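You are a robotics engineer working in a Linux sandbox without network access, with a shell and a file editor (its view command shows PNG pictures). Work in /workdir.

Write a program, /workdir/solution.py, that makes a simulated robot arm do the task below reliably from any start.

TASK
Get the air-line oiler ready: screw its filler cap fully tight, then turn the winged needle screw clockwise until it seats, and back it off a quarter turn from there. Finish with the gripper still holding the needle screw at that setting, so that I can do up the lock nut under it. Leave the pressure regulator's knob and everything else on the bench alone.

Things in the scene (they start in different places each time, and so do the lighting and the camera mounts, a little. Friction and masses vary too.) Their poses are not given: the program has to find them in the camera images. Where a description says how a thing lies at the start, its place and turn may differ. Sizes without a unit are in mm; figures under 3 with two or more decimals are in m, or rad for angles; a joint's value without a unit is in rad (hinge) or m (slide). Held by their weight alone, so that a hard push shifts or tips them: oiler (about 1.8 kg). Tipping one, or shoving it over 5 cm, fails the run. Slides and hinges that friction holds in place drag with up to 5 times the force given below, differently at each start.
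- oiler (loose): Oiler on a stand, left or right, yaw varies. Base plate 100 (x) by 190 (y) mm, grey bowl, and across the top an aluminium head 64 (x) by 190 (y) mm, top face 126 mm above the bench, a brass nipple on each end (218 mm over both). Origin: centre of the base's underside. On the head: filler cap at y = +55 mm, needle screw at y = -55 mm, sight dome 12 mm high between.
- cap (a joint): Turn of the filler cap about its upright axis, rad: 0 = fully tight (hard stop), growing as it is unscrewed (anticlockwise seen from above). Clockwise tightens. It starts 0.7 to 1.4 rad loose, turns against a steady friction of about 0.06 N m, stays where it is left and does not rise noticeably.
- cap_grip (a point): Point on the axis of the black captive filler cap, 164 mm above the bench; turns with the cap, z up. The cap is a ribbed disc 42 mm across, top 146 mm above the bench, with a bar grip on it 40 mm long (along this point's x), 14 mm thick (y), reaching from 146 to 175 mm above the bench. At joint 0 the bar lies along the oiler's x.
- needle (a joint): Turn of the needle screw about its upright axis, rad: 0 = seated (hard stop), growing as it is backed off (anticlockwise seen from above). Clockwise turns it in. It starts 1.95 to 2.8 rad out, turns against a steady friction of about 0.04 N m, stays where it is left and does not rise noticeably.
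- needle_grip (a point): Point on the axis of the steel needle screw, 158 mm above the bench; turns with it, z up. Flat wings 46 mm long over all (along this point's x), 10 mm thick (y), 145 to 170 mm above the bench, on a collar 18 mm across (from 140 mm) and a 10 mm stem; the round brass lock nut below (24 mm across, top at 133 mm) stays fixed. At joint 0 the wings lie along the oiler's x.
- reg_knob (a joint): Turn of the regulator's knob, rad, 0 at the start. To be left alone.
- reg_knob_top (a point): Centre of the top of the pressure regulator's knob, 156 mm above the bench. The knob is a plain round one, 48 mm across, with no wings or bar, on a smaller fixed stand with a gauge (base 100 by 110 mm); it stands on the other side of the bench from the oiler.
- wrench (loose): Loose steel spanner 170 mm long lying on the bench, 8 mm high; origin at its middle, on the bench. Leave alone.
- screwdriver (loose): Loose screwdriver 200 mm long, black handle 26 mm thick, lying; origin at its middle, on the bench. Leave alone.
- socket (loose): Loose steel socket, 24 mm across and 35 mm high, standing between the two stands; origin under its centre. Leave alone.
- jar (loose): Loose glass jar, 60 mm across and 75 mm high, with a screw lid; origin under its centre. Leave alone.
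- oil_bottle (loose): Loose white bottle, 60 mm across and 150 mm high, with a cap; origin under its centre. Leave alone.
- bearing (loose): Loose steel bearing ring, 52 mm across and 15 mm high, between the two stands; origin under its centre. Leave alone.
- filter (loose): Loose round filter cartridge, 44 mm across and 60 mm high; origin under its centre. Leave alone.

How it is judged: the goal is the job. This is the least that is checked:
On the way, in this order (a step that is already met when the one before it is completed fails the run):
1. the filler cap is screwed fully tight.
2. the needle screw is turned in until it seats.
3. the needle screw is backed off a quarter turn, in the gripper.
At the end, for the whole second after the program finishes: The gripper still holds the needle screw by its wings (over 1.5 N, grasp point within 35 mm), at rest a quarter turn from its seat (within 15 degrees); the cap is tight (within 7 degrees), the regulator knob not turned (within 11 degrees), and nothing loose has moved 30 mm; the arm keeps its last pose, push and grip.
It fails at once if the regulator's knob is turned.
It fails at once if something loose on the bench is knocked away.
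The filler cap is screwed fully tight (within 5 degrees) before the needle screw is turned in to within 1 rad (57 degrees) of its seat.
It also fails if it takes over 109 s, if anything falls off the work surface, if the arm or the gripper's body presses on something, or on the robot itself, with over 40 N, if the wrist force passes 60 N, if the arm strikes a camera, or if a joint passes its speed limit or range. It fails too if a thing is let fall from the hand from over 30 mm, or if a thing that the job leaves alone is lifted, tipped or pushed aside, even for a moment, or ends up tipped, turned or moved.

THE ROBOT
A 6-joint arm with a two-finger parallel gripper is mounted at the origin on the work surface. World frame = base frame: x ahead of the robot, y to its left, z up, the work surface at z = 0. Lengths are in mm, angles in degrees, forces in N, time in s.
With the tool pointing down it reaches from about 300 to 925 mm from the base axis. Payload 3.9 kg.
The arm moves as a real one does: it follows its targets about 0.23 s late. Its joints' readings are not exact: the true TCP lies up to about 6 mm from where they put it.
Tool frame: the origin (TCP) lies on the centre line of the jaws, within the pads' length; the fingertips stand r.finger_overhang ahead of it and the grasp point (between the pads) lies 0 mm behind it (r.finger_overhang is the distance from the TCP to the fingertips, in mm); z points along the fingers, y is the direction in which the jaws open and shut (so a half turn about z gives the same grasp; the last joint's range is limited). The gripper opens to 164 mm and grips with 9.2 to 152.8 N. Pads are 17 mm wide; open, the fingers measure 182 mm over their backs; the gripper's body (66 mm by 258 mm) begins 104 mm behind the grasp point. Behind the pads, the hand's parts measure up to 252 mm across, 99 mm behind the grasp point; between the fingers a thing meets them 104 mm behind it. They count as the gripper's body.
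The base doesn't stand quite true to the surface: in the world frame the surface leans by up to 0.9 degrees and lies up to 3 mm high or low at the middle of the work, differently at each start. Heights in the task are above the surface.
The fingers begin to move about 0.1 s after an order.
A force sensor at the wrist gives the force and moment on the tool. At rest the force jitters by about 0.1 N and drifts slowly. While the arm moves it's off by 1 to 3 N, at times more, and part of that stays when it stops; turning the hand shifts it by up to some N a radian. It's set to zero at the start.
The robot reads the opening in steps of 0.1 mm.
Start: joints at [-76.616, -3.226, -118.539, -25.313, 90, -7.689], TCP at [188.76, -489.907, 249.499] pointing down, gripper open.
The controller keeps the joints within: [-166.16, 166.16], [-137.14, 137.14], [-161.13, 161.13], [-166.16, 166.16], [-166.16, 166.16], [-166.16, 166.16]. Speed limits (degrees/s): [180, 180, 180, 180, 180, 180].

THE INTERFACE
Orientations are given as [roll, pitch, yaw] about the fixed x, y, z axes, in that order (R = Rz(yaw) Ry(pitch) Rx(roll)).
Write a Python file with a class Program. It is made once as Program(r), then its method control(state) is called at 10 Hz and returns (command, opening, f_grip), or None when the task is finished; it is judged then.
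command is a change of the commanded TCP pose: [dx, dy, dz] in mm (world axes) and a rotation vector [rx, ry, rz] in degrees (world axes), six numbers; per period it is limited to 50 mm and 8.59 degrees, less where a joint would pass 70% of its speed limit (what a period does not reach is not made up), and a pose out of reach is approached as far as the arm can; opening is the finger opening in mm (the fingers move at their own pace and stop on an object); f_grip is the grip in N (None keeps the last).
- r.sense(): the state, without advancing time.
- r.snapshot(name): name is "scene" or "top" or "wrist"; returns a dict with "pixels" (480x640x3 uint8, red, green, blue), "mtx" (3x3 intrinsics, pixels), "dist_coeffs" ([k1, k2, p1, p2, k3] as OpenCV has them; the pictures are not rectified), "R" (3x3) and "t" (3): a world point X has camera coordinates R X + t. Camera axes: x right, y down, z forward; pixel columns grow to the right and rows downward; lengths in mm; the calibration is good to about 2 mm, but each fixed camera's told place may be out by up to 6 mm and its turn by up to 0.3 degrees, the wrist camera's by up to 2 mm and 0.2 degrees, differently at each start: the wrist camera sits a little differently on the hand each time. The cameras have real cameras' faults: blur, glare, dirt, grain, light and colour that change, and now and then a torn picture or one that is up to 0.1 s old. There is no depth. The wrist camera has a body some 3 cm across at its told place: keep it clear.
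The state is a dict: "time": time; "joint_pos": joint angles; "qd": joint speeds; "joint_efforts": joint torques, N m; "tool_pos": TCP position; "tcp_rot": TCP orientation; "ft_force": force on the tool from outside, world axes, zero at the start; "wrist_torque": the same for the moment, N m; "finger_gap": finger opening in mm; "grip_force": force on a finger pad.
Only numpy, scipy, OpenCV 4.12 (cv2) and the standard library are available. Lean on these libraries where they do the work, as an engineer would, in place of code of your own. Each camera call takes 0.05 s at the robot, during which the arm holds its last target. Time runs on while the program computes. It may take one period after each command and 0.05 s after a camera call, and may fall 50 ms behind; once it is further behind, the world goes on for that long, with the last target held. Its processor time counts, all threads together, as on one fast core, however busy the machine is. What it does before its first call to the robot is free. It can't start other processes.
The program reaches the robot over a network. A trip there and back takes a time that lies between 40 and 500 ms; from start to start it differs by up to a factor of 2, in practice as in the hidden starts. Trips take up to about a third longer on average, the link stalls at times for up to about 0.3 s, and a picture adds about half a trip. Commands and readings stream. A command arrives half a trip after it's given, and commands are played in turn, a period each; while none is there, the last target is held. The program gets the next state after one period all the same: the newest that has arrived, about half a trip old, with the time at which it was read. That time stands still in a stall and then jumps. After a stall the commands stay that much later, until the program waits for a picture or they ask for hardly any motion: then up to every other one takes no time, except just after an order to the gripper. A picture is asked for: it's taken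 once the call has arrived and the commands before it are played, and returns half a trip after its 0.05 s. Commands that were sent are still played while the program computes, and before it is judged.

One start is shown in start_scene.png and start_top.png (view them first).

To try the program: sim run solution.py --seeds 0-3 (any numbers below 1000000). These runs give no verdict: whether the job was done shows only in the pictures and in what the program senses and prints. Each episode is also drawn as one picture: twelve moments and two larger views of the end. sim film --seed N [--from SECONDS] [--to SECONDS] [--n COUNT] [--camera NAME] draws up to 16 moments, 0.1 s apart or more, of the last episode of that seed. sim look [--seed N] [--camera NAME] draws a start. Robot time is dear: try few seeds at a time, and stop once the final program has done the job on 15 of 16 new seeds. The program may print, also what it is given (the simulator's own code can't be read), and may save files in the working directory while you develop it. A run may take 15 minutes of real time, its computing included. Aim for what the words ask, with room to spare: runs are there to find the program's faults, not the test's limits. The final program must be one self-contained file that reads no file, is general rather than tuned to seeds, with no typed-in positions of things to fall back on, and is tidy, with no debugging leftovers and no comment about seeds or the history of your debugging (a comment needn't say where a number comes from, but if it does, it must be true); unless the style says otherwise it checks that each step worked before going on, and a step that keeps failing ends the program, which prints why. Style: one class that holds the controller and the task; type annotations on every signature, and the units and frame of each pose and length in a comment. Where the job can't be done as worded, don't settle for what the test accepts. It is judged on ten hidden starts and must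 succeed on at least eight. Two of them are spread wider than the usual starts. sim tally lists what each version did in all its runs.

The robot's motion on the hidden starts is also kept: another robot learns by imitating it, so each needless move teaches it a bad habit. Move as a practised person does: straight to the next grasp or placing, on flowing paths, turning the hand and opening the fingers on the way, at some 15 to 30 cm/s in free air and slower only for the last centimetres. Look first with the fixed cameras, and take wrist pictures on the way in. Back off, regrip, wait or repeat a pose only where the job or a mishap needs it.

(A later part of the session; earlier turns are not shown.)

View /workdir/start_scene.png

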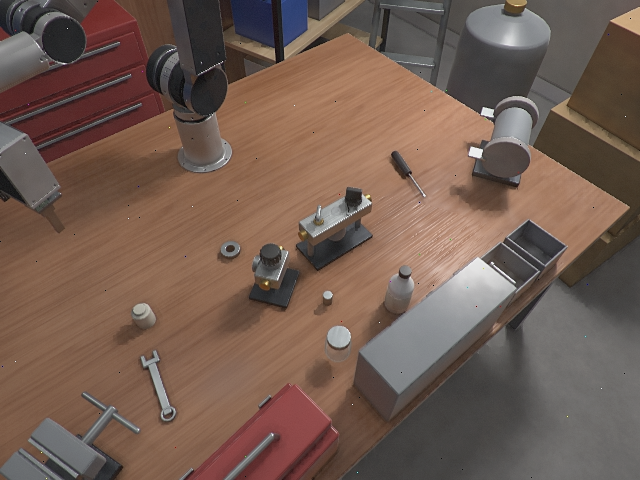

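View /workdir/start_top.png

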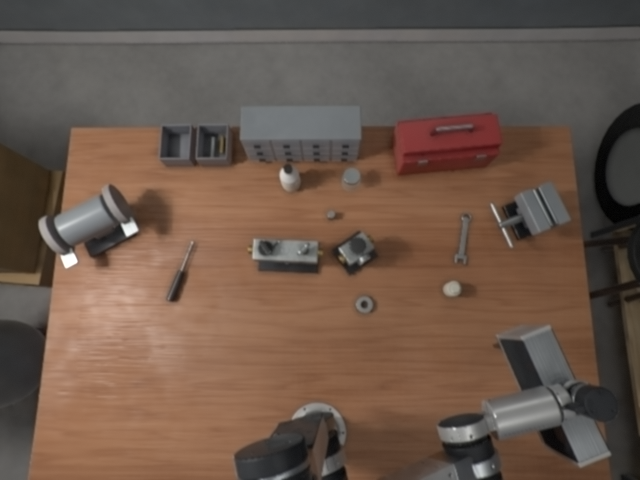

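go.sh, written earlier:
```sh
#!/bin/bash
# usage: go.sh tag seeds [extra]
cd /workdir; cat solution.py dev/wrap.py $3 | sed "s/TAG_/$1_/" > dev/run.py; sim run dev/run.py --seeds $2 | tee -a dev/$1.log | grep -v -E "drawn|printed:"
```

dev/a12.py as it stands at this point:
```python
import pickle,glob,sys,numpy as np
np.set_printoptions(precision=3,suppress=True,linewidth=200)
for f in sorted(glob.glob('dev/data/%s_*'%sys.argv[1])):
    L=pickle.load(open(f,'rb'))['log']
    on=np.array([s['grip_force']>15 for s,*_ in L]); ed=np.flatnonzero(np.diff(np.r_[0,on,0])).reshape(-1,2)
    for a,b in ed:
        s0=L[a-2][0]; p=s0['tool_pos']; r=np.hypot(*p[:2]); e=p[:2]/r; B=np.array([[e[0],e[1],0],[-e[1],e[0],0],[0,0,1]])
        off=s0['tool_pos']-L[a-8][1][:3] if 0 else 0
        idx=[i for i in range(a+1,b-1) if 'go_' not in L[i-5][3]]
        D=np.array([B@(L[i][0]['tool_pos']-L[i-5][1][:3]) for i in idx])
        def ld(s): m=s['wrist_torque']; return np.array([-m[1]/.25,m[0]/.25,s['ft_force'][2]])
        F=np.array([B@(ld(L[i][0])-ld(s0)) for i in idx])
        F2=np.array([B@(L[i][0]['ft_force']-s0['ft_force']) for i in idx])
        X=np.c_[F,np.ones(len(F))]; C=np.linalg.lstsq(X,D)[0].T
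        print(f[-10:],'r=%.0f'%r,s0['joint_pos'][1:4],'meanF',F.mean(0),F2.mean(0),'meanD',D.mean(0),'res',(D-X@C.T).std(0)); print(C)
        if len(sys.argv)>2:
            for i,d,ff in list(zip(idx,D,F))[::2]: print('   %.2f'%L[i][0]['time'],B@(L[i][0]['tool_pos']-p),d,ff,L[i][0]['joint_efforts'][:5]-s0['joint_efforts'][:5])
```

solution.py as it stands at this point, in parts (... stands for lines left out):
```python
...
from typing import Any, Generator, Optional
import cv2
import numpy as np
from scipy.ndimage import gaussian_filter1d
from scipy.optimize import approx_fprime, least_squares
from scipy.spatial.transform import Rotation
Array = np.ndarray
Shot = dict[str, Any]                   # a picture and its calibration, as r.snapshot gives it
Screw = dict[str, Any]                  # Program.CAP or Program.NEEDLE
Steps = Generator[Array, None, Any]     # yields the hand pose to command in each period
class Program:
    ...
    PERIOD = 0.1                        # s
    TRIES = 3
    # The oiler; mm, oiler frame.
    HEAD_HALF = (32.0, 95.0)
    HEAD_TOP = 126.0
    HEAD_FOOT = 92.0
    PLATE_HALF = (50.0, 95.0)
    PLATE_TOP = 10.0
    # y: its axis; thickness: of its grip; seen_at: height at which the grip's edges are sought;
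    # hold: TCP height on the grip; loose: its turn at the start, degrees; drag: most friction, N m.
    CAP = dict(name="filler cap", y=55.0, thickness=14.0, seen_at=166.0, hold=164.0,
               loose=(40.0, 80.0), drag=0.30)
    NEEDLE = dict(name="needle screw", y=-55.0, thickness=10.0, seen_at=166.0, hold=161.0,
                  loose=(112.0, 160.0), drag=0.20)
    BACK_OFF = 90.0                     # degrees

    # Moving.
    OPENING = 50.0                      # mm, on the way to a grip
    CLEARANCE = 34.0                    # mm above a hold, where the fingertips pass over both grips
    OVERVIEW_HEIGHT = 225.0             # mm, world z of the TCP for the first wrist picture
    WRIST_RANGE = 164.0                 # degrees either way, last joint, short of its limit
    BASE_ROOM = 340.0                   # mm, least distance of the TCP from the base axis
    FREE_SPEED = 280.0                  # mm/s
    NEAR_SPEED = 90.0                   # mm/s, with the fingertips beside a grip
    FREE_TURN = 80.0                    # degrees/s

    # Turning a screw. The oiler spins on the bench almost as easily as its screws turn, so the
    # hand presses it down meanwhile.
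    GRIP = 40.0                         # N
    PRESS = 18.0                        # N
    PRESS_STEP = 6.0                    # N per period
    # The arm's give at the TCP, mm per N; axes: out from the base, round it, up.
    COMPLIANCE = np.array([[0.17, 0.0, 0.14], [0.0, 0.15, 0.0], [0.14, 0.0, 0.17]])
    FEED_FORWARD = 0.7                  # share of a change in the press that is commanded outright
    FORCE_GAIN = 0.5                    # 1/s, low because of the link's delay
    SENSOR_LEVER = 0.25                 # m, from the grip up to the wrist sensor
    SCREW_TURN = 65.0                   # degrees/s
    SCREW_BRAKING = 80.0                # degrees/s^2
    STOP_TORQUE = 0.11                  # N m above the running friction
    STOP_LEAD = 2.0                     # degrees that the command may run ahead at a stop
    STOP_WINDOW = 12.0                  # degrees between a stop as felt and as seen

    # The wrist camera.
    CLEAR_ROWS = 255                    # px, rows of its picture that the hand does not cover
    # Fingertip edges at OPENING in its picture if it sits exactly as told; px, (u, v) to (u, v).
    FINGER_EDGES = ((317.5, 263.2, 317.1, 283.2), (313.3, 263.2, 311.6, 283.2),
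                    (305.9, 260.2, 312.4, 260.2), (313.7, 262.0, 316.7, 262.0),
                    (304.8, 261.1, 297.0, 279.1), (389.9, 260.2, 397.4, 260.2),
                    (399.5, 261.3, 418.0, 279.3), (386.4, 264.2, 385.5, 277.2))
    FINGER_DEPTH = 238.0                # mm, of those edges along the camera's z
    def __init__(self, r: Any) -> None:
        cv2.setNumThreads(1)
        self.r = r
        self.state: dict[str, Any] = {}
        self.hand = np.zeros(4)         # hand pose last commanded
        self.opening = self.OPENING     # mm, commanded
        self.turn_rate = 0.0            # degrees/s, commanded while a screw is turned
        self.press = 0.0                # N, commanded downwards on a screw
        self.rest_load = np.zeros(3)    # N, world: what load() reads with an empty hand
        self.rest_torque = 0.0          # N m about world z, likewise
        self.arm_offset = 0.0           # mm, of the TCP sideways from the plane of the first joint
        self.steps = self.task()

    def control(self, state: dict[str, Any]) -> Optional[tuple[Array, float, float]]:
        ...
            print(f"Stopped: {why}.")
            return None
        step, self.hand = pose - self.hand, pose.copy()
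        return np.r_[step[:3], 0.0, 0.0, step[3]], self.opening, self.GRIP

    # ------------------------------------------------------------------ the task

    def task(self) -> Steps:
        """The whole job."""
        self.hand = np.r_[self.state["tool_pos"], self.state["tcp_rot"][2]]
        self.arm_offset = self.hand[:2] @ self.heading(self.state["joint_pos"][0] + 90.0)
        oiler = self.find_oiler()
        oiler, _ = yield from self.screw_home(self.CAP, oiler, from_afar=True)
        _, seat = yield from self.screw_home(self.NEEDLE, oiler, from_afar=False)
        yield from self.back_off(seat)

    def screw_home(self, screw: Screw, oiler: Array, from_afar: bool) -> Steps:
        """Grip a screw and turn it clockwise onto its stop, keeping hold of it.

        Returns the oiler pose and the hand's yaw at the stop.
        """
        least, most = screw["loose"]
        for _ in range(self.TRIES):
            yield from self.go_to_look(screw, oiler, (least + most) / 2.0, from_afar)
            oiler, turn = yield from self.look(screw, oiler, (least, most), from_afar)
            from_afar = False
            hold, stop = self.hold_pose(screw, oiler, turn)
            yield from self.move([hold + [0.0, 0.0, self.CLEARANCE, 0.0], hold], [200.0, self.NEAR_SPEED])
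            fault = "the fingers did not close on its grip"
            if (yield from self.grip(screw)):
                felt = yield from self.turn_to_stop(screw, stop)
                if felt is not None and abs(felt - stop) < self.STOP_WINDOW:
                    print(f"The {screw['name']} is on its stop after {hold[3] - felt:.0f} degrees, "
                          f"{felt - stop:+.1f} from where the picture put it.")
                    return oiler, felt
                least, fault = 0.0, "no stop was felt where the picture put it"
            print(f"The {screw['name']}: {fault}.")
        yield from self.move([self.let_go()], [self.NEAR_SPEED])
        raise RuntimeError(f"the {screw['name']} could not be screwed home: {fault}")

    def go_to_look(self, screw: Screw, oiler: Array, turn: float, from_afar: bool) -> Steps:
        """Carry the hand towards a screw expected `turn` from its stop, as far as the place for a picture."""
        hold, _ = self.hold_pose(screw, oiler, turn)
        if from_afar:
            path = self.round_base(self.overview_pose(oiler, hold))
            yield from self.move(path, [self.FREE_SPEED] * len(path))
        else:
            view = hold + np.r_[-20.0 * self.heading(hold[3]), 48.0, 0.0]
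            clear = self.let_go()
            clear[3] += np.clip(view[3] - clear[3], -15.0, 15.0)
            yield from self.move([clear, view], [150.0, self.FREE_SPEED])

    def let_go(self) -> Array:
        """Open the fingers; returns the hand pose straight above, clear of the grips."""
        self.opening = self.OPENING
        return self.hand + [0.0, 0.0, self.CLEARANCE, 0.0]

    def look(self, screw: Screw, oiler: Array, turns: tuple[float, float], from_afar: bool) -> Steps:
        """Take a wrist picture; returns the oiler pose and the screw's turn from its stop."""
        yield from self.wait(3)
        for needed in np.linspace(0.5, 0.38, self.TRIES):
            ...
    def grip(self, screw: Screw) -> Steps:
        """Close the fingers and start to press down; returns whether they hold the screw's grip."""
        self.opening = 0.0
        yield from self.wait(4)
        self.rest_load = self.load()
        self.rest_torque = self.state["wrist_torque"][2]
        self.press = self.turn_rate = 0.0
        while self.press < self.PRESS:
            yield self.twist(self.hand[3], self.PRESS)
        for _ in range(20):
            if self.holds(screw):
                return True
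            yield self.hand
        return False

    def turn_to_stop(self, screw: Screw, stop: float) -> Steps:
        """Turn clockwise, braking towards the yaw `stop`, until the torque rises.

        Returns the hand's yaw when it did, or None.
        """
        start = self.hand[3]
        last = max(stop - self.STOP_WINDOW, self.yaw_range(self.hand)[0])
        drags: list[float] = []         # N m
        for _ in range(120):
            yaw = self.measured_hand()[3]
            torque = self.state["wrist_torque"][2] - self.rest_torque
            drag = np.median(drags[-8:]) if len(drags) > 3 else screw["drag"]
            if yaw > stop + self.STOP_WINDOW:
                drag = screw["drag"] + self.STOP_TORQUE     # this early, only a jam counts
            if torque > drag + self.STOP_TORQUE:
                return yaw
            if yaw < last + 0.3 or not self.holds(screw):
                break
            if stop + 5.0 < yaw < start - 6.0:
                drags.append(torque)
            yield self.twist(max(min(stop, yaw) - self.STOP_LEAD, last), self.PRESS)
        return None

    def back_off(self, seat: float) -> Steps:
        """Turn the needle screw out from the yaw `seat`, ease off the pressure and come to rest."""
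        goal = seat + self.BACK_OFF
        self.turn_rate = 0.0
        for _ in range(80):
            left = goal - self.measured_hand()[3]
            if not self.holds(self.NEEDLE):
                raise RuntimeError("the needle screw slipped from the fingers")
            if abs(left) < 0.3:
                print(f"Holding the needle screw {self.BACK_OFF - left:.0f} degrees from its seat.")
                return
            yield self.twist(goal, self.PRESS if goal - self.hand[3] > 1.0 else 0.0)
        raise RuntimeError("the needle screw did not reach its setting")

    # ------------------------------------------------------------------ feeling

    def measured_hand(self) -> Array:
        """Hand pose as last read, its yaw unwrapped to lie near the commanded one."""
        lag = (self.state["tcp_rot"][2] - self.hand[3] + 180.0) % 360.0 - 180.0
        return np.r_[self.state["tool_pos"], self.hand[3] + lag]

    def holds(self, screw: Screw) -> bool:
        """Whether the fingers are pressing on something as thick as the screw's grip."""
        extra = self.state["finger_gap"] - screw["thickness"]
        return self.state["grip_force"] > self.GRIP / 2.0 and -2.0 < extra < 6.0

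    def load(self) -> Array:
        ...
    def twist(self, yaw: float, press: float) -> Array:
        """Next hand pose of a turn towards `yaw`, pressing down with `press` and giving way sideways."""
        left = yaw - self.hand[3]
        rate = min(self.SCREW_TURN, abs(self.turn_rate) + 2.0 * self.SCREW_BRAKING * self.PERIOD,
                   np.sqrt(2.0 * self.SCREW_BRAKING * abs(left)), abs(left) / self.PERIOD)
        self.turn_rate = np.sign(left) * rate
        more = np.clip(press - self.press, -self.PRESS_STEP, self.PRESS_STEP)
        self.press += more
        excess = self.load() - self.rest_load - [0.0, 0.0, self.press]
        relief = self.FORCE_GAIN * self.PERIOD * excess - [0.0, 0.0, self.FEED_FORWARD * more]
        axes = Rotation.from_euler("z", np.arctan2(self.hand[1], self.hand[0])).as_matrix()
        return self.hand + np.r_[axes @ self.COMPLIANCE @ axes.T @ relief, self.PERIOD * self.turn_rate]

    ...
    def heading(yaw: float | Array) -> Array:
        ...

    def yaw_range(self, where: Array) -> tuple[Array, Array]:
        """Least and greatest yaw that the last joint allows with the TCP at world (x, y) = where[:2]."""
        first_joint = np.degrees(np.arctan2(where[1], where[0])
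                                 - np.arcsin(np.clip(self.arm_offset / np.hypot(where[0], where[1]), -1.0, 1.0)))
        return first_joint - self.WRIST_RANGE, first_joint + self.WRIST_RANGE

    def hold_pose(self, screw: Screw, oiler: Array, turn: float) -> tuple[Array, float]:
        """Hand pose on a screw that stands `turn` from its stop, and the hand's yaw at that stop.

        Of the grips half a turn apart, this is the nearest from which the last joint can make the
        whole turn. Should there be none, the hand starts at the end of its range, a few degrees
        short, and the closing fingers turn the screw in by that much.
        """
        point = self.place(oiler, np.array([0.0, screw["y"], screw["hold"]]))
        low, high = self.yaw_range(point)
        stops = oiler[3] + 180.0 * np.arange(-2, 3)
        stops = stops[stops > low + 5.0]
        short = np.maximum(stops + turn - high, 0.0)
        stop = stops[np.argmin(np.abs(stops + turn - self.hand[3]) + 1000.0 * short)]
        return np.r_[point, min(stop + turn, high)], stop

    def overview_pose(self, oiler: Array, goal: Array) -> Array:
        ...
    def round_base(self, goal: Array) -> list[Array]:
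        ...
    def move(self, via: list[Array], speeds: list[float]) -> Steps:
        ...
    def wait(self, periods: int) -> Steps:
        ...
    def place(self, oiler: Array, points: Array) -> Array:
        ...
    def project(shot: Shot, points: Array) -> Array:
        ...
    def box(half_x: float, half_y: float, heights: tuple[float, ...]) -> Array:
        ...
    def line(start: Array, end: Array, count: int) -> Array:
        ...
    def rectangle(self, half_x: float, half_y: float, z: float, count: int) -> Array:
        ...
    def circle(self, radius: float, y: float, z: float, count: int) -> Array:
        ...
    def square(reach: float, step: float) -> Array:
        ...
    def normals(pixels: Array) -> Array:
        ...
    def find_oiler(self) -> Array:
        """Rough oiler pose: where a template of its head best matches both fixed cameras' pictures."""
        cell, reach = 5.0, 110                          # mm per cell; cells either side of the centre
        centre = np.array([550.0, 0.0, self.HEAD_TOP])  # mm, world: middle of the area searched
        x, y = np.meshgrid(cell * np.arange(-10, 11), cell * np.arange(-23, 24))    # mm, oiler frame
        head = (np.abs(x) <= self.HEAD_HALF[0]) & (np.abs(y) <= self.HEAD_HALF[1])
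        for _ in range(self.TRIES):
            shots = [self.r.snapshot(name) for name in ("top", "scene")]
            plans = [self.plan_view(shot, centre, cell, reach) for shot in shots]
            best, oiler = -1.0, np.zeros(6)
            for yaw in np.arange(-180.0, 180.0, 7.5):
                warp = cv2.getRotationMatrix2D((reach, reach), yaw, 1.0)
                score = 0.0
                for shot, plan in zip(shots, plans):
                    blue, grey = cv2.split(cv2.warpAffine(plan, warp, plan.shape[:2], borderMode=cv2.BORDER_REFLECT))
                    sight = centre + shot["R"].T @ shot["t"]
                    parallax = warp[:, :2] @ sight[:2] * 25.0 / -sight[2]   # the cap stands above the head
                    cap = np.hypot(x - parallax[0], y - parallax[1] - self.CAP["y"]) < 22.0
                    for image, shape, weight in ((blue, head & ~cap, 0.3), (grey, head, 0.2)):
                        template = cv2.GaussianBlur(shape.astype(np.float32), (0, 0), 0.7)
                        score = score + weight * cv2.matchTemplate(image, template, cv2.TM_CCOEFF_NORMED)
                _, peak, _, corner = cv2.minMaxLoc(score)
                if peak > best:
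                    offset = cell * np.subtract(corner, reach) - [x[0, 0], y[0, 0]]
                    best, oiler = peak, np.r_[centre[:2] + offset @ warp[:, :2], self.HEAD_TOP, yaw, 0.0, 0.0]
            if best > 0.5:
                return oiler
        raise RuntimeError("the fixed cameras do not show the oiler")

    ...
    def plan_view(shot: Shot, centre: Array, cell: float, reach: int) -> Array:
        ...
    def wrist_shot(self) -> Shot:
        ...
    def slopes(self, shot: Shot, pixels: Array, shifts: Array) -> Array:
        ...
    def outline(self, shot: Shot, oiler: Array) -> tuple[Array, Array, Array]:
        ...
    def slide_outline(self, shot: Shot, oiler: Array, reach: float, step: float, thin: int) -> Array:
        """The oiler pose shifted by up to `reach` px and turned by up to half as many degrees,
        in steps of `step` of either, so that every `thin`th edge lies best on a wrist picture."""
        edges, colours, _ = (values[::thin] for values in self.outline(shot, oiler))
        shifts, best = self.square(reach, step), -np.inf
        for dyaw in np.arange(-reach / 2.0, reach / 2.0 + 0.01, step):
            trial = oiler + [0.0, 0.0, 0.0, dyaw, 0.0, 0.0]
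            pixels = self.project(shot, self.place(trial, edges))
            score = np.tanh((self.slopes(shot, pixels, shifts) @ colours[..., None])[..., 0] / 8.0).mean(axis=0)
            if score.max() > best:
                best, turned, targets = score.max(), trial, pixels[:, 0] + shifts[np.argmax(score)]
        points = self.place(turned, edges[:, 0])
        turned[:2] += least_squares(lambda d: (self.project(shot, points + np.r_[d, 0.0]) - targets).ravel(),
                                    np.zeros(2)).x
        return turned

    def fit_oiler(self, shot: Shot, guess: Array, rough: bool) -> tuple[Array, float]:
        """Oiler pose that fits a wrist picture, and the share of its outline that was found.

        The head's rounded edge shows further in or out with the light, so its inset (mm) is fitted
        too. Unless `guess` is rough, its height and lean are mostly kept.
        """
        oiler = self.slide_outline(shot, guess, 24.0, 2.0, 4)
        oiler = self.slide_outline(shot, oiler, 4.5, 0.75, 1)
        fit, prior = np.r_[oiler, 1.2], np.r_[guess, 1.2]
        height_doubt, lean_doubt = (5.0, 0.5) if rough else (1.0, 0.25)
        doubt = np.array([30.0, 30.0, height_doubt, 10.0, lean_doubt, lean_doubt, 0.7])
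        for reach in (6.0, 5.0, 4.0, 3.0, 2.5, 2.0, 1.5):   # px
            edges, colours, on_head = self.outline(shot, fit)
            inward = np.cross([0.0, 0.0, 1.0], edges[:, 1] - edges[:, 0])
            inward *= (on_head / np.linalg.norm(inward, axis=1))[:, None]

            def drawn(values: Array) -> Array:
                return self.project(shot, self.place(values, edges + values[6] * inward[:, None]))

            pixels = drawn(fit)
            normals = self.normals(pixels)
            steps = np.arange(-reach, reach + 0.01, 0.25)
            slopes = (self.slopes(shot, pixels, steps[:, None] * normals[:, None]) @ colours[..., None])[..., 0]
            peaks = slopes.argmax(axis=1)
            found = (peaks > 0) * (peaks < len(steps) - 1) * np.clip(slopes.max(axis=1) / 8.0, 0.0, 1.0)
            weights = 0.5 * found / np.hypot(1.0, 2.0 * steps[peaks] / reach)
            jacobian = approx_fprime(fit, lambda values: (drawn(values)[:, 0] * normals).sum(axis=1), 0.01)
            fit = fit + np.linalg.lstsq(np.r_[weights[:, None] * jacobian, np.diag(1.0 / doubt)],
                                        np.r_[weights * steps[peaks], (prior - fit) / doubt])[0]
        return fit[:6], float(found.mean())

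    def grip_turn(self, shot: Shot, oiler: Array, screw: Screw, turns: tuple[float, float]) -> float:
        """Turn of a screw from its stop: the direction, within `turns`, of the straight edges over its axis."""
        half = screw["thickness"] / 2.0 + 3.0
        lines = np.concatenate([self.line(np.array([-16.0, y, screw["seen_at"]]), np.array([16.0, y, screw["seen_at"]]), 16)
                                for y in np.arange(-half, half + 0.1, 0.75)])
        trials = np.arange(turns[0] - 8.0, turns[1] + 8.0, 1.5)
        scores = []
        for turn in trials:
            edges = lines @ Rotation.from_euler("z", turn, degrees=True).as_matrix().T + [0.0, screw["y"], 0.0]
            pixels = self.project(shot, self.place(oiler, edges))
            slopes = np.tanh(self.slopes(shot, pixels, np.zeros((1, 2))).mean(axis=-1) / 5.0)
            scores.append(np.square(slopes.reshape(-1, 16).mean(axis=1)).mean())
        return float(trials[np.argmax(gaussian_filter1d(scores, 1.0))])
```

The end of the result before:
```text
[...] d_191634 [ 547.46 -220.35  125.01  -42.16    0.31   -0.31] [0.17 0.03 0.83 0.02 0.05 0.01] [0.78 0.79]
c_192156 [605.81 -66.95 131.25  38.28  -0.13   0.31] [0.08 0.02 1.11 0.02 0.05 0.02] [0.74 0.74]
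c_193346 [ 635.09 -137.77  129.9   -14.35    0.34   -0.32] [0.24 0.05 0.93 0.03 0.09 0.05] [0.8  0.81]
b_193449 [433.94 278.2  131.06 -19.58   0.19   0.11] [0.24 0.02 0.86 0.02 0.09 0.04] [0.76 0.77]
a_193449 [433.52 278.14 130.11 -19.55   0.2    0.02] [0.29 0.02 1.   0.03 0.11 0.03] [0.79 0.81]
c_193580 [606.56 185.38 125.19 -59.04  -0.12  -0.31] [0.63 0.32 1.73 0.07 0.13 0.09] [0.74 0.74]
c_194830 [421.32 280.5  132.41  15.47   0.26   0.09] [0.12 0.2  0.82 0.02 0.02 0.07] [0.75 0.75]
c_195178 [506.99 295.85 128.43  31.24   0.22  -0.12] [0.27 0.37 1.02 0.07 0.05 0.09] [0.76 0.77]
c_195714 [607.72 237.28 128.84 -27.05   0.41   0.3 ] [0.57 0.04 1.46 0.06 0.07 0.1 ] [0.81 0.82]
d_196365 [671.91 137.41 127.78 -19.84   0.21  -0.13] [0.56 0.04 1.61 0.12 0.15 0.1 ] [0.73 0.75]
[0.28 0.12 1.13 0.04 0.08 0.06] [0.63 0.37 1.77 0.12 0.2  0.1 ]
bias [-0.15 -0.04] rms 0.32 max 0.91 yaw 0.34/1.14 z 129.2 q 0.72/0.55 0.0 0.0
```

```bash
cd /workdir; cat > dev/touch.py <<'E'
def _task(self):
    self.hand = np.r_[self.state["tool_pos"], self.state["tcp_rot"][2]]
    self.arm_offset=70.2
    oiler=self.find_oiler(); sc=self.CAP
    yield from self.go_to_look(sc,oiler,60,True)
    oiler,turn=yield from self.look(sc,oiler,sc['loose'],True)
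    hold,stop=self.hold_pose(sc,oiler,turn); top=self.place(oiler,np.array([0,55,175.]))[2]
    self.opening=0.; hold[2]=top+11+9
    yield from self.move([hold],[200.]); yield from self.wait(6); f0=self.state['ft_force'][2]
    for i in range(70):
        if self.state['ft_force'][2]-f0>4: break
        yield self.hand-[0,0,.3,0]
    print('TOUCH minus predicted',round(self.state['tool_pos'][2]-11-top,1))
Program.task=_task
E
dev/go.sh t 0 dev/touch.py; dev/go.sh t 5-6 dev/touch.py
```

```text
seed 0: ran (10.9 s, 0.27 s of it while the program computed)
  peaks (forces smoothed over 0.04 s; joint_speed as a share of its limit): {'wrist_N': 15.62, 'joint_speed': 0.44}
    fit [463.94 253.95 128.98  -7.99   0.37   0.  ] [0.62]
    turn 77.0
    TOUCH minus predicted 4.7
    /workdir/dev/data/t_189646.pkl
1 run
seed 5: ran (12.49 s, 0.38 s of it while the program computed)
  peaks (forces smoothed over 0.04 s; joint_speed as a share of its limit): {'wrist_N': 18.32, 'joint_speed': 0.43}
    fit [ 510.73 -260.89  124.76  -42.15    0.31   -0.31] [0.79]
    turn 78.5
    TOUCH minus predicted 0.0
    /workdir/dev/data/t_191634.pkl
seed 6: ran (11.81 s, 0.43 s of it while the program computed)
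  peaks (forces smoothed over 0.04 s; joint_speed as a share of its limit): {'wrist_N': 14.48, 'joint_speed': 0.37}
    fit [436.13 227.79 132.74  15.19   0.35   0.07] [0.72]
    turn 44.0
    TOUCH minus predicted 0.2
    /workdir/dev/data/t_194830.pkl
2 run
```

```bash
cd /workdir; python3 - <<'E'
s=open('solution.py').read()
def rep(a,b):
    global s
    assert s.count(a)==1,a
    s=s.replace(a,b)
rep('''    # hold: TCP height on the grip; loose: its turn at the start, degrees; drag: most friction, N m.
    CAP = dict(name="filler cap", y=55.0, thickness=14.0, seen_at=166.0, hold=164.0,
               loose=(40.0, 80.0), drag=0.30)
    NEEDLE = dict(name="needle screw", y=-55.0, thickness=10.0, seen_at=166.0, hold=161.0,
                  loose=(112.0, 160.0), drag=0.20)
''','''    # hold: TCP height on the grip; loose: its turn at the start, degrees; drag: its most friction,
    # N m; press: N downwards while it is turned, or the oiler would spin on the bench instead.
    CAP = dict(name="filler cap", y=55.0, thickness=14.0, seen_at=166.0, hold=169.0,
               loose=(40.0, 80.0), drag=0.30, press=25.0)
    NEEDLE = dict(name="needle screw", y=-55.0, thickness=10.0, seen_at=166.0, hold=165.0,
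                  loose=(112.0, 160.0), drag=0.20, press=18.0)
''')
a=s.index("    # Turning a screw."); b=s.index("    # The wrist camera.")
s=s[:a]+'''    # Turning a screw.
    GRIP = 40.0                         # N
    GRIP_PLAY = 2.0                     # degrees of the hand's turn that the pads take up on reversing
    PRESS_STEP = 9.0                    # N per period
    # The arm's give at the TCP, mm per N; axes: out from the base, round it, up.
    COMPLIANCE = np.array([[0.17, 0.0, 0.14], [0.0, 0.15, 0.0], [0.14, 0.0, 0.17]])
    FEED_FORWARD = 0.8                  # share of a change in the press that is commanded outright
    FORCE_GAIN = 0.5                    # 1/s, low because of the link's delay
    ECHO = 8                            # periods that a command may take to show in the readings
    SENSOR_LEVER = 0.25                 # m, from the grip up to the wrist sensor
    SCREW_TURN = 65.0                   # degrees/s
    SCREW_BRAKING = 80.0                # degrees/s^2
    STOP_TORQUE = 0.08                  # N m above the running friction
    STOP_LEAD = 2.5                     # degrees that the command may run ahead at a stop
    STOP_WINDOW = 6.0                   # degrees between a stop as felt and as seen
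    SEEN_TIGHT = 2.5                    # degrees from its stop within which the cap shows as tight

'''+s[b:]
rep("        self.press = 0.0                # N, commanded downwards on a screw\n","        self.presses = [0.0]            # N, commanded downwards in each period on a screw\n")
a=s.index("    def task("); b=s.index("    def go_to_look(")
s=s[:a]+'''    def task(self) -> Steps:
        """The whole job."""
        self.hand = np.r_[self.state["tool_pos"], self.state["tcp_rot"][2]]
        self.arm_offset = self.hand[:2] @ self.heading(self.state["joint_pos"][0] + 90.0)
        oiler = self.find_oiler()
        oiler, _ = yield from self.screw_home(self.CAP, oiler, from_afar=True)
        _, seat = yield from self.screw_home(self.NEEDLE, oiler, from_afar=False)
        yield from self.back_off(seat)

    def screw_home(self, screw: Screw, oiler: Array, from_afar: bool) -> Steps:
        """Grip a screw and turn it clockwise onto its stop; returns the oiler pose and the hand's yaw there."""
        least, most = screw["loose"]
        expected = (least + most) / 2.0
        for _ in range(self.TRIES):
            yield from self.go_to_look(screw, oiler, expected, from_afar)
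            oiler, turn = yield from self.look(screw, oiler, (least, most), from_afar)
            from_afar = False
            hold, stop = self.hold_pose(screw, oiler, turn)
            if screw is self.CAP and turn < self.SEEN_TIGHT:
                print("The picture shows the filler cap on its stop.")
                return oiler, stop
            yield from self.move([hold + [0.0, 0.0, self.CLEARANCE, 0.0], hold], [200.0, self.NEAR_SPEED])
            if (yield from self.grip(screw)):
                felt = yield from self.turn_to_stop(screw, stop)
                if felt is not None:
                    print(f"The {screw['name']} is on its stop after {hold[3] - felt:.0f} degrees, "
                          f"{felt - stop:+.1f} from where the picture put it.")
                    return oiler, felt
                least, expected, fault = 0.0, 0.0, "no stop was felt where the picture put it"
            else:
                fault = "the fingers did not close on its grip"
            print(f"The {screw['name']}: {fault}.")
        clear = yield from self.let_go()
        yield from self.move([clear], [self.NEAR_SPEED])
        raise RuntimeError(f"the {screw['name']} could not be screwed home: {fault}")

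'''+s[b:]
rep("""np.r_[-20.0 * self.heading(hold[3]), 48.0, 0.0]
            clear = self.let_go()
""","""np.r_[-20.0 * self.heading(hold[3]), 45.0, 0.0]
            clear = yield from self.let_go()
""")
rep('''    def let_go(self) -> Array:
        """Open the fingers; returns the hand pose straight above, clear of the grips."""
        self.opening = self.OPENING
''','''    def let_go(self) -> Steps:
        """Stop pressing, so that the arm does not spring, and open the fingers.

        Returns the hand pose straight above, clear of the grips.
        """
        if self.opening == self.OPENING:
            return self.hand.copy()
        while self.presses[-1] > 0.0:
            yield self.twist(self.hand[3], 0.0)
        self.opening = self.OPENING
''')
rep("""        self.press = self.turn_rate = 0.0
        while self.press < self.PRESS:
            yield self.twist(self.hand[3], self.PRESS)
""","""        self.presses = [0.0] * self.ECHO
        while self.presses[-1] < screw["press"]:
            yield self.twist(self.hand[3], screw["press"])
""")
a=s.index("    def turn_to_stop("); b=s.index("    # ------------------------------------------------------------------ feeling")
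s=s[:a]+'''    def turn_to_stop(self, screw: Screw, stop: float) -> Steps:
        """Turn clockwise, braking towards the yaw `stop`, until the torque rises above the friction.

        Returns the hand's yaw when it did, or None if that was not near `stop`.
        """
        start = self.hand[3]
        last = max(stop - self.STOP_WINDOW - self.STOP_LEAD, self.yaw_range(self.hand)[0])
        friction = screw["drag"]        # N m: the least steady torque met while turning
        torques: list[float] = []
        for _ in range(100):
            yaw = self.measured_hand()[3]
            torque = self.state["wrist_torque"][2] - self.rest_torque
            if yaw < stop + self.STOP_WINDOW and torque > friction + self.STOP_TORQUE:
                return yaw
            jammed = torque > 2.5 * screw["drag"]
            if jammed or yaw < max(stop - self.STOP_WINDOW, last + 0.3) or not self.holds(screw):
                break
            if yaw < start - self.STOP_WINDOW:
                torques.append(torque)
                if len(torques) >= 5:
                    friction = min(friction, np.median(torques[-5:]))
            yield self.twist(max(min(stop, yaw) - self.STOP_LEAD, last), screw["press"])
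        return None

    def back_off(self, seat: float) -> Steps:
        """Turn the needle screw out from the yaw `seat` and come to rest, still holding it."""
        goal = seat + self.BACK_OFF + self.GRIP_PLAY
        self.turn_rate = 0.0
        for _ in range(80):
            if not self.holds(self.NEEDLE):
                raise RuntimeError("the needle screw slipped from the fingers")
            if abs(goal - self.measured_hand()[3]) < 0.5:
                print("Holding the needle screw a quarter turn from its seat.")
                return
            yield self.twist(goal, self.NEEDLE["press"])
        raise RuntimeError("the needle screw did not reach its setting")

'''+s[b:]
rep("""        more = np.clip(press - self.press, -self.PRESS_STEP, self.PRESS_STEP)
        self.press += more
        excess = self.load() - self.rest_load - [0.0, 0.0, self.press]
""","""        more = np.clip(press - self.presses[-1], -self.PRESS_STEP, self.PRESS_STEP)
        self.presses.append(self.presses[-1] + more)
        excess = self.load() - self.rest_load - [0.0, 0.0, self.presses[-self.ECHO]]
""")
open('solution.py','w').write(s)
E
cat > dev/summ.py <<'E'
import pickle,glob,sys,numpy as np
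np.set_printoptions(precision=2,suppress=True,linewidth=200)
for f in sorted(glob.glob('dev/data/%s_*'%sys.argv[1])):
    L=pickle.load(open(f,'rb'))['log']
    on=np.array([s['grip_force']>15 for s,*_ in L]); ed=np.flatnonzero(np.diff(np.r_[0,on,0])).reshape(-1,2); o=f[9:]
    for a,b in ed:
        S=[x[0] for x in L[a:b]]; t0=L[a-3][0]['wrist_torque'][2]; T=np.array([s['wrist_torque'][2]-t0 for s in S]); F=np.array([s['ft_force'] for s in S])
        o+=' | gap0 %.1f fr %.2f pk %.2f Fz %.0f..%.0f Fl %.0f'%(S[1]['finger_gap'],np.median(T[8:18]),T.max(),F[8:-5,2].min(),F[:,2].max(),np.hypot(*F[:,:2].T).max())
    touch=[(round(s['time'],1),round(s['grip_force'],1)) for s,*_ in L if s['finger_gap']>22 and (s['grip_force']>.3 or np.hypot(*s['wrist_torque'][:2])>.5)]
    q=np.array([s['joint_pos'] for s,*_ in L]); print(o,'| q6 %.0f..%.0f'%(q[:,5].min(),q[:,5].max()),'touch',touch)
E
dev/go.sh e 0 dev/audit.py; dev/go.sh e 5-9 dev/audit.py; python3 dev/summ.py e
```

```text
seed 0: ran (26.04 s, 0.64 s of it while the program computed)
  peaks (forces smoothed over 0.04 s; joint_speed as a share of its limit): {'wrist_N': 30.88, 'joint_speed': 0.49}
    fit [463.94 253.95 128.98  -7.99   0.37   0.  ] [0.62]
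    turn 77.0
    The filler cap is on its stop after 78 degrees, -1.2 from where the picture put it.
    fit [463.11 254.86 130.16  -9.55   0.44  -0.04] [0.6]
    turn 153.5
    The needle screw is on its stop after 154 degrees, -0.7 from where the picture put it.
    Holding the needle screw a quarter turn from its seat.
    END t=22.1 9.719999999999999 40.03883242607117 [-2.3 -0.4 19.5] [ 0.37  0.52 -0.18]
    AUDIT shift [-0.3  1.8  2.5 -2.4] q 0.72 cap -0.5 needle 91.5
    /workdir/dev/data/e_189646.pkl
1 run
seed 5: ran (26.72 s, 0.56 s of it while the program computed)
  peaks (forces smoothed over 0.04 s; joint_speed as a share of its limit): {'wrist_N': 28.56, 'joint_speed': 0.49}
    fit [ 510.73 -260.89  124.76  -42.15    0.31   -0.31] [0.79]
    turn 78.5
    The filler cap is on its stop after 81 degrees, -2.0 from where the picture put it.
    fit [ 508.39 -258.8   124.75  -44.31    0.35   -0.32] [0.75]
    turn 143.0
    The needle screw is on its stop after 144 degrees, -1.4 from where the picture put it.
    Holding the needle screw a quarter turn from its seat.
    END t=22.6 9.719999999999999 40.17459690570831 [-1.1  2.  20.9] [ 0.89  0.48 -0.17]
    AUDIT shift [-2.4  1.7  0.1 -2.6] q 0.78 cap -0.5 needle 88.5
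    /workdir/dev/data/e_191634.pkl
seed 6: ran (24.55 s, 0.67 s of it while the program computed)
  peaks (forces smoothed over 0.04 s; joint_speed as a share of its limit): {'wrist_N': 29.73, 'joint_speed': 0.5}
    fit [436.13 227.79 132.74  15.19   0.35   0.07] [0.72]
    turn 44.0
    The filler cap is on its stop after 46 degrees, -1.6 from where the picture put it.
    fit [435.43 227.87 133.12  13.97   0.32   0.08] [0.67]
    turn 113.0
    The needle screw is on its stop after 115 degrees, -2.1 from where the picture put it.
    Holding the needle screw a quarter turn from its seat.
    END t=20.8 9.719999999999999 40.084245800971985 [-5.3 -1.2 18.6] [-0.12  1.43 -0.25]
    AUDIT shift [-0.7  0.3  0.7 -1.3] q 0.76 cap -0.5 needle 87.0
    /workdir/dev/data/e_194830.pkl
seed 7: ran (24.16 s, 0.59 s of it while the program computed)
  peaks (forces smoothed over 0.04 s; joint_speed as a share of its limit): {'wrist_N': 23.51, 'joint_speed': 0.48}
    fit [ 621.69 -190.58  130.12  -14.32    0.37   -0.33] [0.79]
    turn 57.5
    The filler cap is on its stop after 60 degrees, -2.2 from where the picture put it.
    fit [ 618.7  -189.96  130.15  -17.09    0.51   -0.51] [0.73]
    turn 126.5
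    The needle screw is on its stop after 127 degrees, -0.9 from where the picture put it.
    Holding the needle screw a quarter turn from its seat.
    END t=20.4 9.600000000000001 40.02976477146149 [ 2.9 -4.3 12.3] [-1.08 -0.98 -0.11]
    AUDIT shift [-2.2  0.7 -0.  -3.2] q 0.77 cap -0.5 needle 91.5
    /workdir/dev/data/e_193346.pkl
seed 8: ran (25.23 s, 0.59 s of it while the program computed)
  peaks (forces smoothed over 0.04 s; joint_speed as a share of its limit): {'wrist_N': 32.25, 'joint_speed': 0.48}
    fit [535.45 248.7  127.44  31.13   0.39  -0.23] [0.75]
    turn 59.0
    The filler cap is on its stop after 60 degrees, -0.8 from where the picture put it.
    fit [534.84 248.97 127.95  29.9    0.38  -0.22] [0.75]
    turn 120.5
    The needle screw is on its stop after 123 degrees, -2.0 from where the picture put it.
    Holding the needle screw a quarter turn from its seat.
    END t=21.3 9.719999999999999 39.34201776981354 [-4.   0.3 22.7] [-0.3   1.43 -0.12]
    AUDIT shift [-0.5  0.2  0.9 -1.1] q 0.79 cap -0.5 needle 90.0
    /workdir/dev/data/e_195178.pkl
seed 9: ran (24.49 s, 0.41 s of it while the program computed)
  peaks (forces smoothed over 0.04 s; joint_speed as a share of its limit): {'wrist_N': 27.05, 'joint_speed': 0.47}
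    fit [ 639.75 -109.69  130.82   38.3    -0.16    0.27] [0.72]
    turn 57.5
    The filler cap is on its stop after 59 degrees, -1.3 from where the picture put it.
    fit [ 638.23 -111.13  130.7    36.22   -0.17    0.24] [0.77]
    turn 134.0
    The needle screw is on its stop after 136 degrees, -1.9 from where the picture put it.
    Holding the needle screw a quarter turn from its seat.
    END t=20.2 9.600000000000001 39.94386970996857 [ 5.7 -2.7 12. ] [-0.66 -1.48 -0.16]
    AUDIT shift [-1.2 -0.2  0.1 -2.6] q 0.75 cap 1.0 needle 91.5
    /workdir/dev/data/e_192156.pkl
5 run
e_189646.pkl | gap0 13.8 fr 0.14 pk 0.43 Fz 21..30 Fl 12 | gap0 9.8 fr 0.21 pk 0.55 Fz 18..27 Fl 12 | q6 -128..37 touch []
e_191634.pkl | gap0 13.8 fr 0.27 pk 0.41 Fz 20..28 Fl 6 | gap0 9.7 fr 0.20 pk 0.42 Fz 15..26 Fl 8 | q6 -138..18 touch []
e_192156.pkl | gap0 13.7 fr 0.25 pk 0.42 Fz 13..26 Fl 8 | gap0 9.6 fr 0.18 pk 0.40 Fz 12..22 Fl 9 | q6 -13..132 touch []
e_193346.pkl | gap0 13.7 fr 0.28 pk 0.39 Fz 16..23 Fl 6 | gap0 9.6 fr 0.12 pk 0.50 Fz 11..23 Fl 9 | q6 -151..0 touch []
e_194830.pkl | gap0 13.7 fr 0.20 pk 0.43 Fz 21..30 Fl 9 | gap0 9.7 fr 0.20 pk 0.46 Fz 15..27 Fl 10 | q6 -140..13 touch []
e_195178.pkl | gap0 13.7 fr 0.12 pk 0.52 Fz 20..31 Fl 9 | gap0 9.7 fr 0.10 pk 0.29 Fz 11..25 Fl 9 | q6 -155..-5 touch []
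```

```bash
cd /workdir; python3 - <<'E'
s=open('solution.py').read()
def rep(a,b):
    global s
    assert s.count(a)==1,a
    s=s.replace(a,b)
rep("drag=0.30, press=25.0)","drag=0.30, press=27.0)")
rep("""    STOP_LEAD = 2.5                     # degrees that the command may run ahead at a stop
""","""    STOP_BEYOND = 2.5                   # degrees past a stop as seen at which the turn is aimed
    STOP_LEAD = 1.5                     # degrees that the command may run ahead of the hand after that
""")
rep("max(min(stop, yaw) - self.STOP_LEAD, last)","max(min(stop - self.STOP_BEYOND, yaw - self.STOP_LEAD), last)")
rep("for _ in range(100):","for _ in range(120):")
rep("""self.state["grip_force"] > self.GRIP / 2.0 and -2.0 < extra < 6.0""","""self.state["grip_force"] > self.GRIP / 5.0 and -2.0 < extra < 6.0""")
rep("hold, stop = self.hold_pose(screw, oiler, turn)\n            if","hold, stop = self.hold_pose(screw, oiler, turn, 3.5)\n            if")
rep("hold, _ = self.hold_pose(screw, oiler, turn)","hold, _ = self.hold_pose(screw, oiler, turn, 12.0 if from_afar else 7.0)")
rep("def hold_pose(self, screw: Screw, oiler: Array, turn: float)","def hold_pose(self, screw: Screw, oiler: Array, turn: float, spare: float)")
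rep("""        whole turn. Should there be none, the hand starts at the end of its range, a few degrees
        short, and the closing fingers turn the screw in by that much.""","""        whole turn with `spare` degrees left. Should there be none, the hand starts at the end of
        its range, somewhat short, and the closing fingers turn the screw in by that much.""")
rep("stops[stops > low + 5.0]","stops[stops > low + spare]")
rep("""            clear = yield from self.let_go()
            clear[3] +=""","""            view[3] = np.clip(view[3], *self.yaw_range(view))
            clear = yield from self.let_go()
            clear[3] +=""")
rep("""        for _ in range(self.TRIES):
            shots =""","""        for needed in np.linspace(0.6, 0.48, self.TRIES):
            shots =""")
rep("if best > 0.5:","if best > needed:")
rep("""        turned[:2] += least_squares(lambda d: (self.project(shot, points + np.r_[d, 0.0]) - targets).ravel(),
                                    np.zeros(2)).x
        return turned
""","""
        def misfit(offset: Array) -> Array:
            return (self.project(shot, points + np.r_[offset, 0.0]) - targets).ravel()

        turned[:2] += least_squares(misfit, np.zeros(2)).x
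        return turned
""")
rep("""
            def drawn(values: Array) -> Array:
                return self.project(shot, self.place(values, edges + values[6] * inward[:, None]))

            pixels = drawn(fit)
            normals = self.normals(pixels)
""","""            pixels = self.project(shot, self.place(fit, edges + fit[6] * inward[:, None]))
            normals = self.normals(pixels)

            def across(values: Array) -> Array:
                return (self.project(shot, self.place(values, edges[:, 0] + values[6] * inward)) * normals).sum(axis=1)

""")
rep("approx_fprime(fit, lambda values: (drawn(values)[:, 0] * normals).sum(axis=1), 0.01)","approx_fprime(fit, across, 0.01)")
rep("""        lines = np.concatenate([self.line(np.array([-16.0, y, screw["seen_at"]]), np.array([16.0, y, screw["seen_at"]]), 16)
                                for y in np.arange(-half, half + 0.1, 0.75)])
""","""        middle = self.line(np.array([-16.0, 0.0, screw["seen_at"]]), np.array([16.0, 0.0, screw["seen_at"]]), 16)
        lines = np.concatenate([middle + [0.0, y, 0.0] for y in np.arange(-half, half + 0.1, 0.75)])
""")
open('solution.py','w').write(s)
E
cat > dev/plan.py <<'E'
import sys; sys.path.insert(0,'.')
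import numpy as np
from solution import Program
rng=np.random.default_rng(0); R=[]
for k in range(500):
    P=Program(None); P.arm_offset=70.2; P.hand=np.array([188.7,-489.6,249.2,-68.9]); path=[]
    o=np.array([rng.uniform(380,720),rng.uniform(-350,350),128,rng.uniform(-100,100),0,0])
    def go(g):
        for p in g: st=p-P.hand; P.hand=p.copy(); path.append(np.r_[p,np.linalg.norm(st[:3]),st[3]])
    short=0;swing=0
    for sc,far in((P.CAP,True),(P.NEEDLE,False)):
        g=o+(np.r_[rng.uniform(-10,10,2),0,rng.uniform(-4,4),0,0] if far else np.r_[0,0,0,2.5,0,0])
        go(P.go_to_look(sc,g,np.mean(sc['loose']),far)); t=rng.uniform(*sc['loose'])
        if far:
            c=P.place(o,P.box(32,95,(126,)))[:,:2]-P.hand[:2]; ah=(c@P.heading(P.hand[3])).min(); d=np.linalg.norm(P.hand[:2]-P.place(o,np.array([0,55,126.]))[:2])
        h,stop=P.hold_pose(sc,o,t,3.5); short=max(short,stop+t-h[3]); swing=max(swing,abs(h[3]-P.hand[3]))
        go(P.move([h+[0,0,34,0],h],[200,90])); P.hand[3]=stop-2.5; P.opening=0
    A=np.array(path); lo,hi=P.yaw_range(A.T); q6=(lo+hi)/2-A[:,3]
    R.append([np.hypot(A[:,0],A[:,1]).min(),np.abs(q6).max(),A[:,4].max(),np.abs(A[:,5]).max(),short,swing,ah,d,*o[[0,1,3]]])
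R=np.array(R); np.set_printoptions(precision=1,suppress=True,linewidth=160)
print('rmin q6 step dyaw short swing ahead dist'); print(np.percentile(R[:,:8],[0,5,50,95,99,100],axis=0)); print((R[:,4]>0).mean(),(R[:,4]>10).mean()); print(R[R[:,5]>100])
E
python3 dev/plan.py
cat dev/audit.py > dev/f1.py; echo "Program.WRIST_RANGE=110.0" >> dev/f1.py
cat dev/audit.py > dev/f2.py; cat >> dev/f2.py <<'E'
_n={'c':0}
def _tts(self,screw,stop):
    _n['c']+=1
    return (yield from Base.turn_to_stop(self,screw,stop+(20 if _n['c'] in(1,3) else 0)))
Program.turn_to_stop=_tts
E
cat dev/audit.py > dev/f3.py; cat >> dev/f3.py <<'E'
_n={'c':0}
def _hp(self,screw,oiler,turn,spare):
    h,s=Base.hold_pose(self,screw,oiler,turn,spare)
    if spare<4:
        _n['c']+=1
        if _n['c']==1: h[2]+=28
    return h,s
Program.hold_pose=_hp
def _tts(self,screw,stop):
    if screw is self.CAP: self.STOP_TORQUE=5.
    else: self.STOP_TORQUE=Base.STOP_TORQUE
    return (yield from Base.turn_to_stop(self,screw,stop))
Program.turn_to_stop=_tts
E
dev/go.sh f 0 dev/f1.py; dev/go.sh f 10 dev/f2.py; dev/go.sh f 11 dev/f3.py; python3 dev/summ.py f
```

```text
rmin q6 step dyaw short swing ahead dist
[[329.   52.7  28.    7.5   0.    2.6 -21.3  14.9]
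 [338.7  73.4  28.    8.    0.   10.9 -14.8  23.6]
 [420.5 108.6  28.    8.    0.   48.9  -5.4  37.5]
 [514.  157.4  28.    8.    0.   76.1   4.   63.9]
 [523.8 164.   28.    8.    2.5  82.5   7.3 145.7]
 [524.7 164.   28.    8.    9.9 159.8  10.2 158.7]]
0.014 0.0
[[339.  158.6  28.    8.    0.  159.8  -9.8  23.2 517.6 295.4  37.4]]
seed 0: ran (32.52 s, 0.83 s of it while the program computed)
  peaks (forces smoothed over 0.04 s; joint_speed as a share of its limit): {'wrist_N': 32.24, 'joint_speed': 0.49}
    fit [463.94 253.95 128.98  -7.99   0.37   0.  ] [0.62]
    turn 77.0
    The filler cap is on its stop after 78 degrees, -1.2 from where the picture put it.
    fit [463.36 254.52 130.43  -9.32   0.44  -0.01] [0.63]
    turn 152.0
    The needle screw: no stop was felt where the picture put it.
    fit [466.57 255.38 131.43  -7.8    0.44  -0.09] [0.47]
    fit [465.74 255.48 131.54  -7.71   0.44  -0.09] [0.46]
    turn -5.0
    The needle screw: no stop was felt where the picture put it.
    fit [464.5  257.32 132.34  -9.17   0.49  -0.04] [0.48]
    fit [464.66 257.17 132.45  -9.07   0.52  -0.01] [0.46]
    turn -6.5
    The needle screw: no stop was felt where the picture put it.
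    Stopped: the needle screw could not be screwed home: no stop was felt where the picture put it.
    /workdir/dev/data/f_189646.pkl
1 run
seed 10: ran (39.33 s, 0.72 s of it while the program computed)
  peaks (forces smoothed over 0.04 s; joint_speed as a share of its limit): {'wrist_N': 27.67, 'joint_speed': 0.48}
    fit [581.53 189.04 127.5  -27.16   0.38  -0.02] [0.77]
    turn 78.5
    The filler cap: no stop was felt where the picture put it.
    fit [580.96 189.28 127.83 -26.67   0.45   0.16] [0.79]
    turn 13.0
    The filler cap is on its stop after 15 degrees, -1.7 from where the picture put it.
    fit [581.03 188.86 128.21 -28.27   0.4    0.15] [0.66]
    turn 150.5
    The needle screw: no stop was felt where the picture put it.
    fit [580.3  189.79 128.89 -28.43   0.55   0.14] [0.75]
    turn 11.5
    The needle screw is on its stop after 14 degrees, -2.2 from where the picture put it.
    Holding the needle screw a quarter turn from its seat.
    END t=35.5 9.719999999999999 39.613709449768066 [ 3.7 -3.4 14.9] [-0.3  -0.81 -0.19]
    AUDIT shift [-0.8  0.4  1.6 -1.2] q 0.74 cap -0.5 needle 88.5
    /workdir/dev/data/f_195714.pkl
1 run
seed 11: ran (37.23 s, 0.69 s of it while the program computed)
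  peaks (forces smoothed over 0.04 s; joint_speed as a share of its limit): {'wrist_N': 26.8, 'joint_speed': 0.47}
    fit [559.65 156.95 125.   -59.14  -0.21  -0.25] [0.75]
    turn 65.0
    The filler cap: the fingers did not close on its grip.
    fit [560.76 156.28 125.13 -58.87  -0.24  -0.33] [0.76]
    turn 63.5
    The filler cap: no stop was felt where the picture put it.
    fit [557.38 161.18 124.92 -64.68  -0.36  -0.33] [0.7]
    turn -0.5
    The picture shows the filler cap on its stop.
    fit [558.31 160.59 125.2  -64.82  -0.31  -0.37] [0.71]
    turn 125.0
    The needle screw is on its stop after 128 degrees, -3.4 from where the picture put it.
    Holding the needle screw a quarter turn from its seat.
    END t=33.2 9.719999999999999 39.57648575305939 [-1.1 -0.8 19.6] [-0.2   0.36 -0.12]
    AUDIT shift [-2.   3.8  0.5 -5.6] q 0.75 cap -0.5 needle 88.5
    /workdir/dev/data/f_193580.pkl
1 run
numpy/_core/fromnumeric.py:3860: RuntimeWarning: Mean of empty slice.
  return _methods._mean(a, axis=axis, dtype=dtype,
numpy/_core/_methods.py:144: RuntimeWarning: invalid value encountered in scalar divide
  ret = ret.dtype.type(ret / rcount)
Traceback (most recent call last):
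  File "/workdir/dev/summ.py", line 8, in <module>
    o+=' | gap0 %.1f fr %.2f pk %.2f Fz %.0f..%.0f Fl %.0f'%(S[1]['finger_gap'],np.median(T[8:18]),T.max(),F[8:-5,2].min(),F[:,2].max(),np.hypot(*F[:,:2].T).max())
                                                                                                           ~~~~~~~~~~~~~^^
ValueError: zero-size array to reduction operation minimum which has no identity
```

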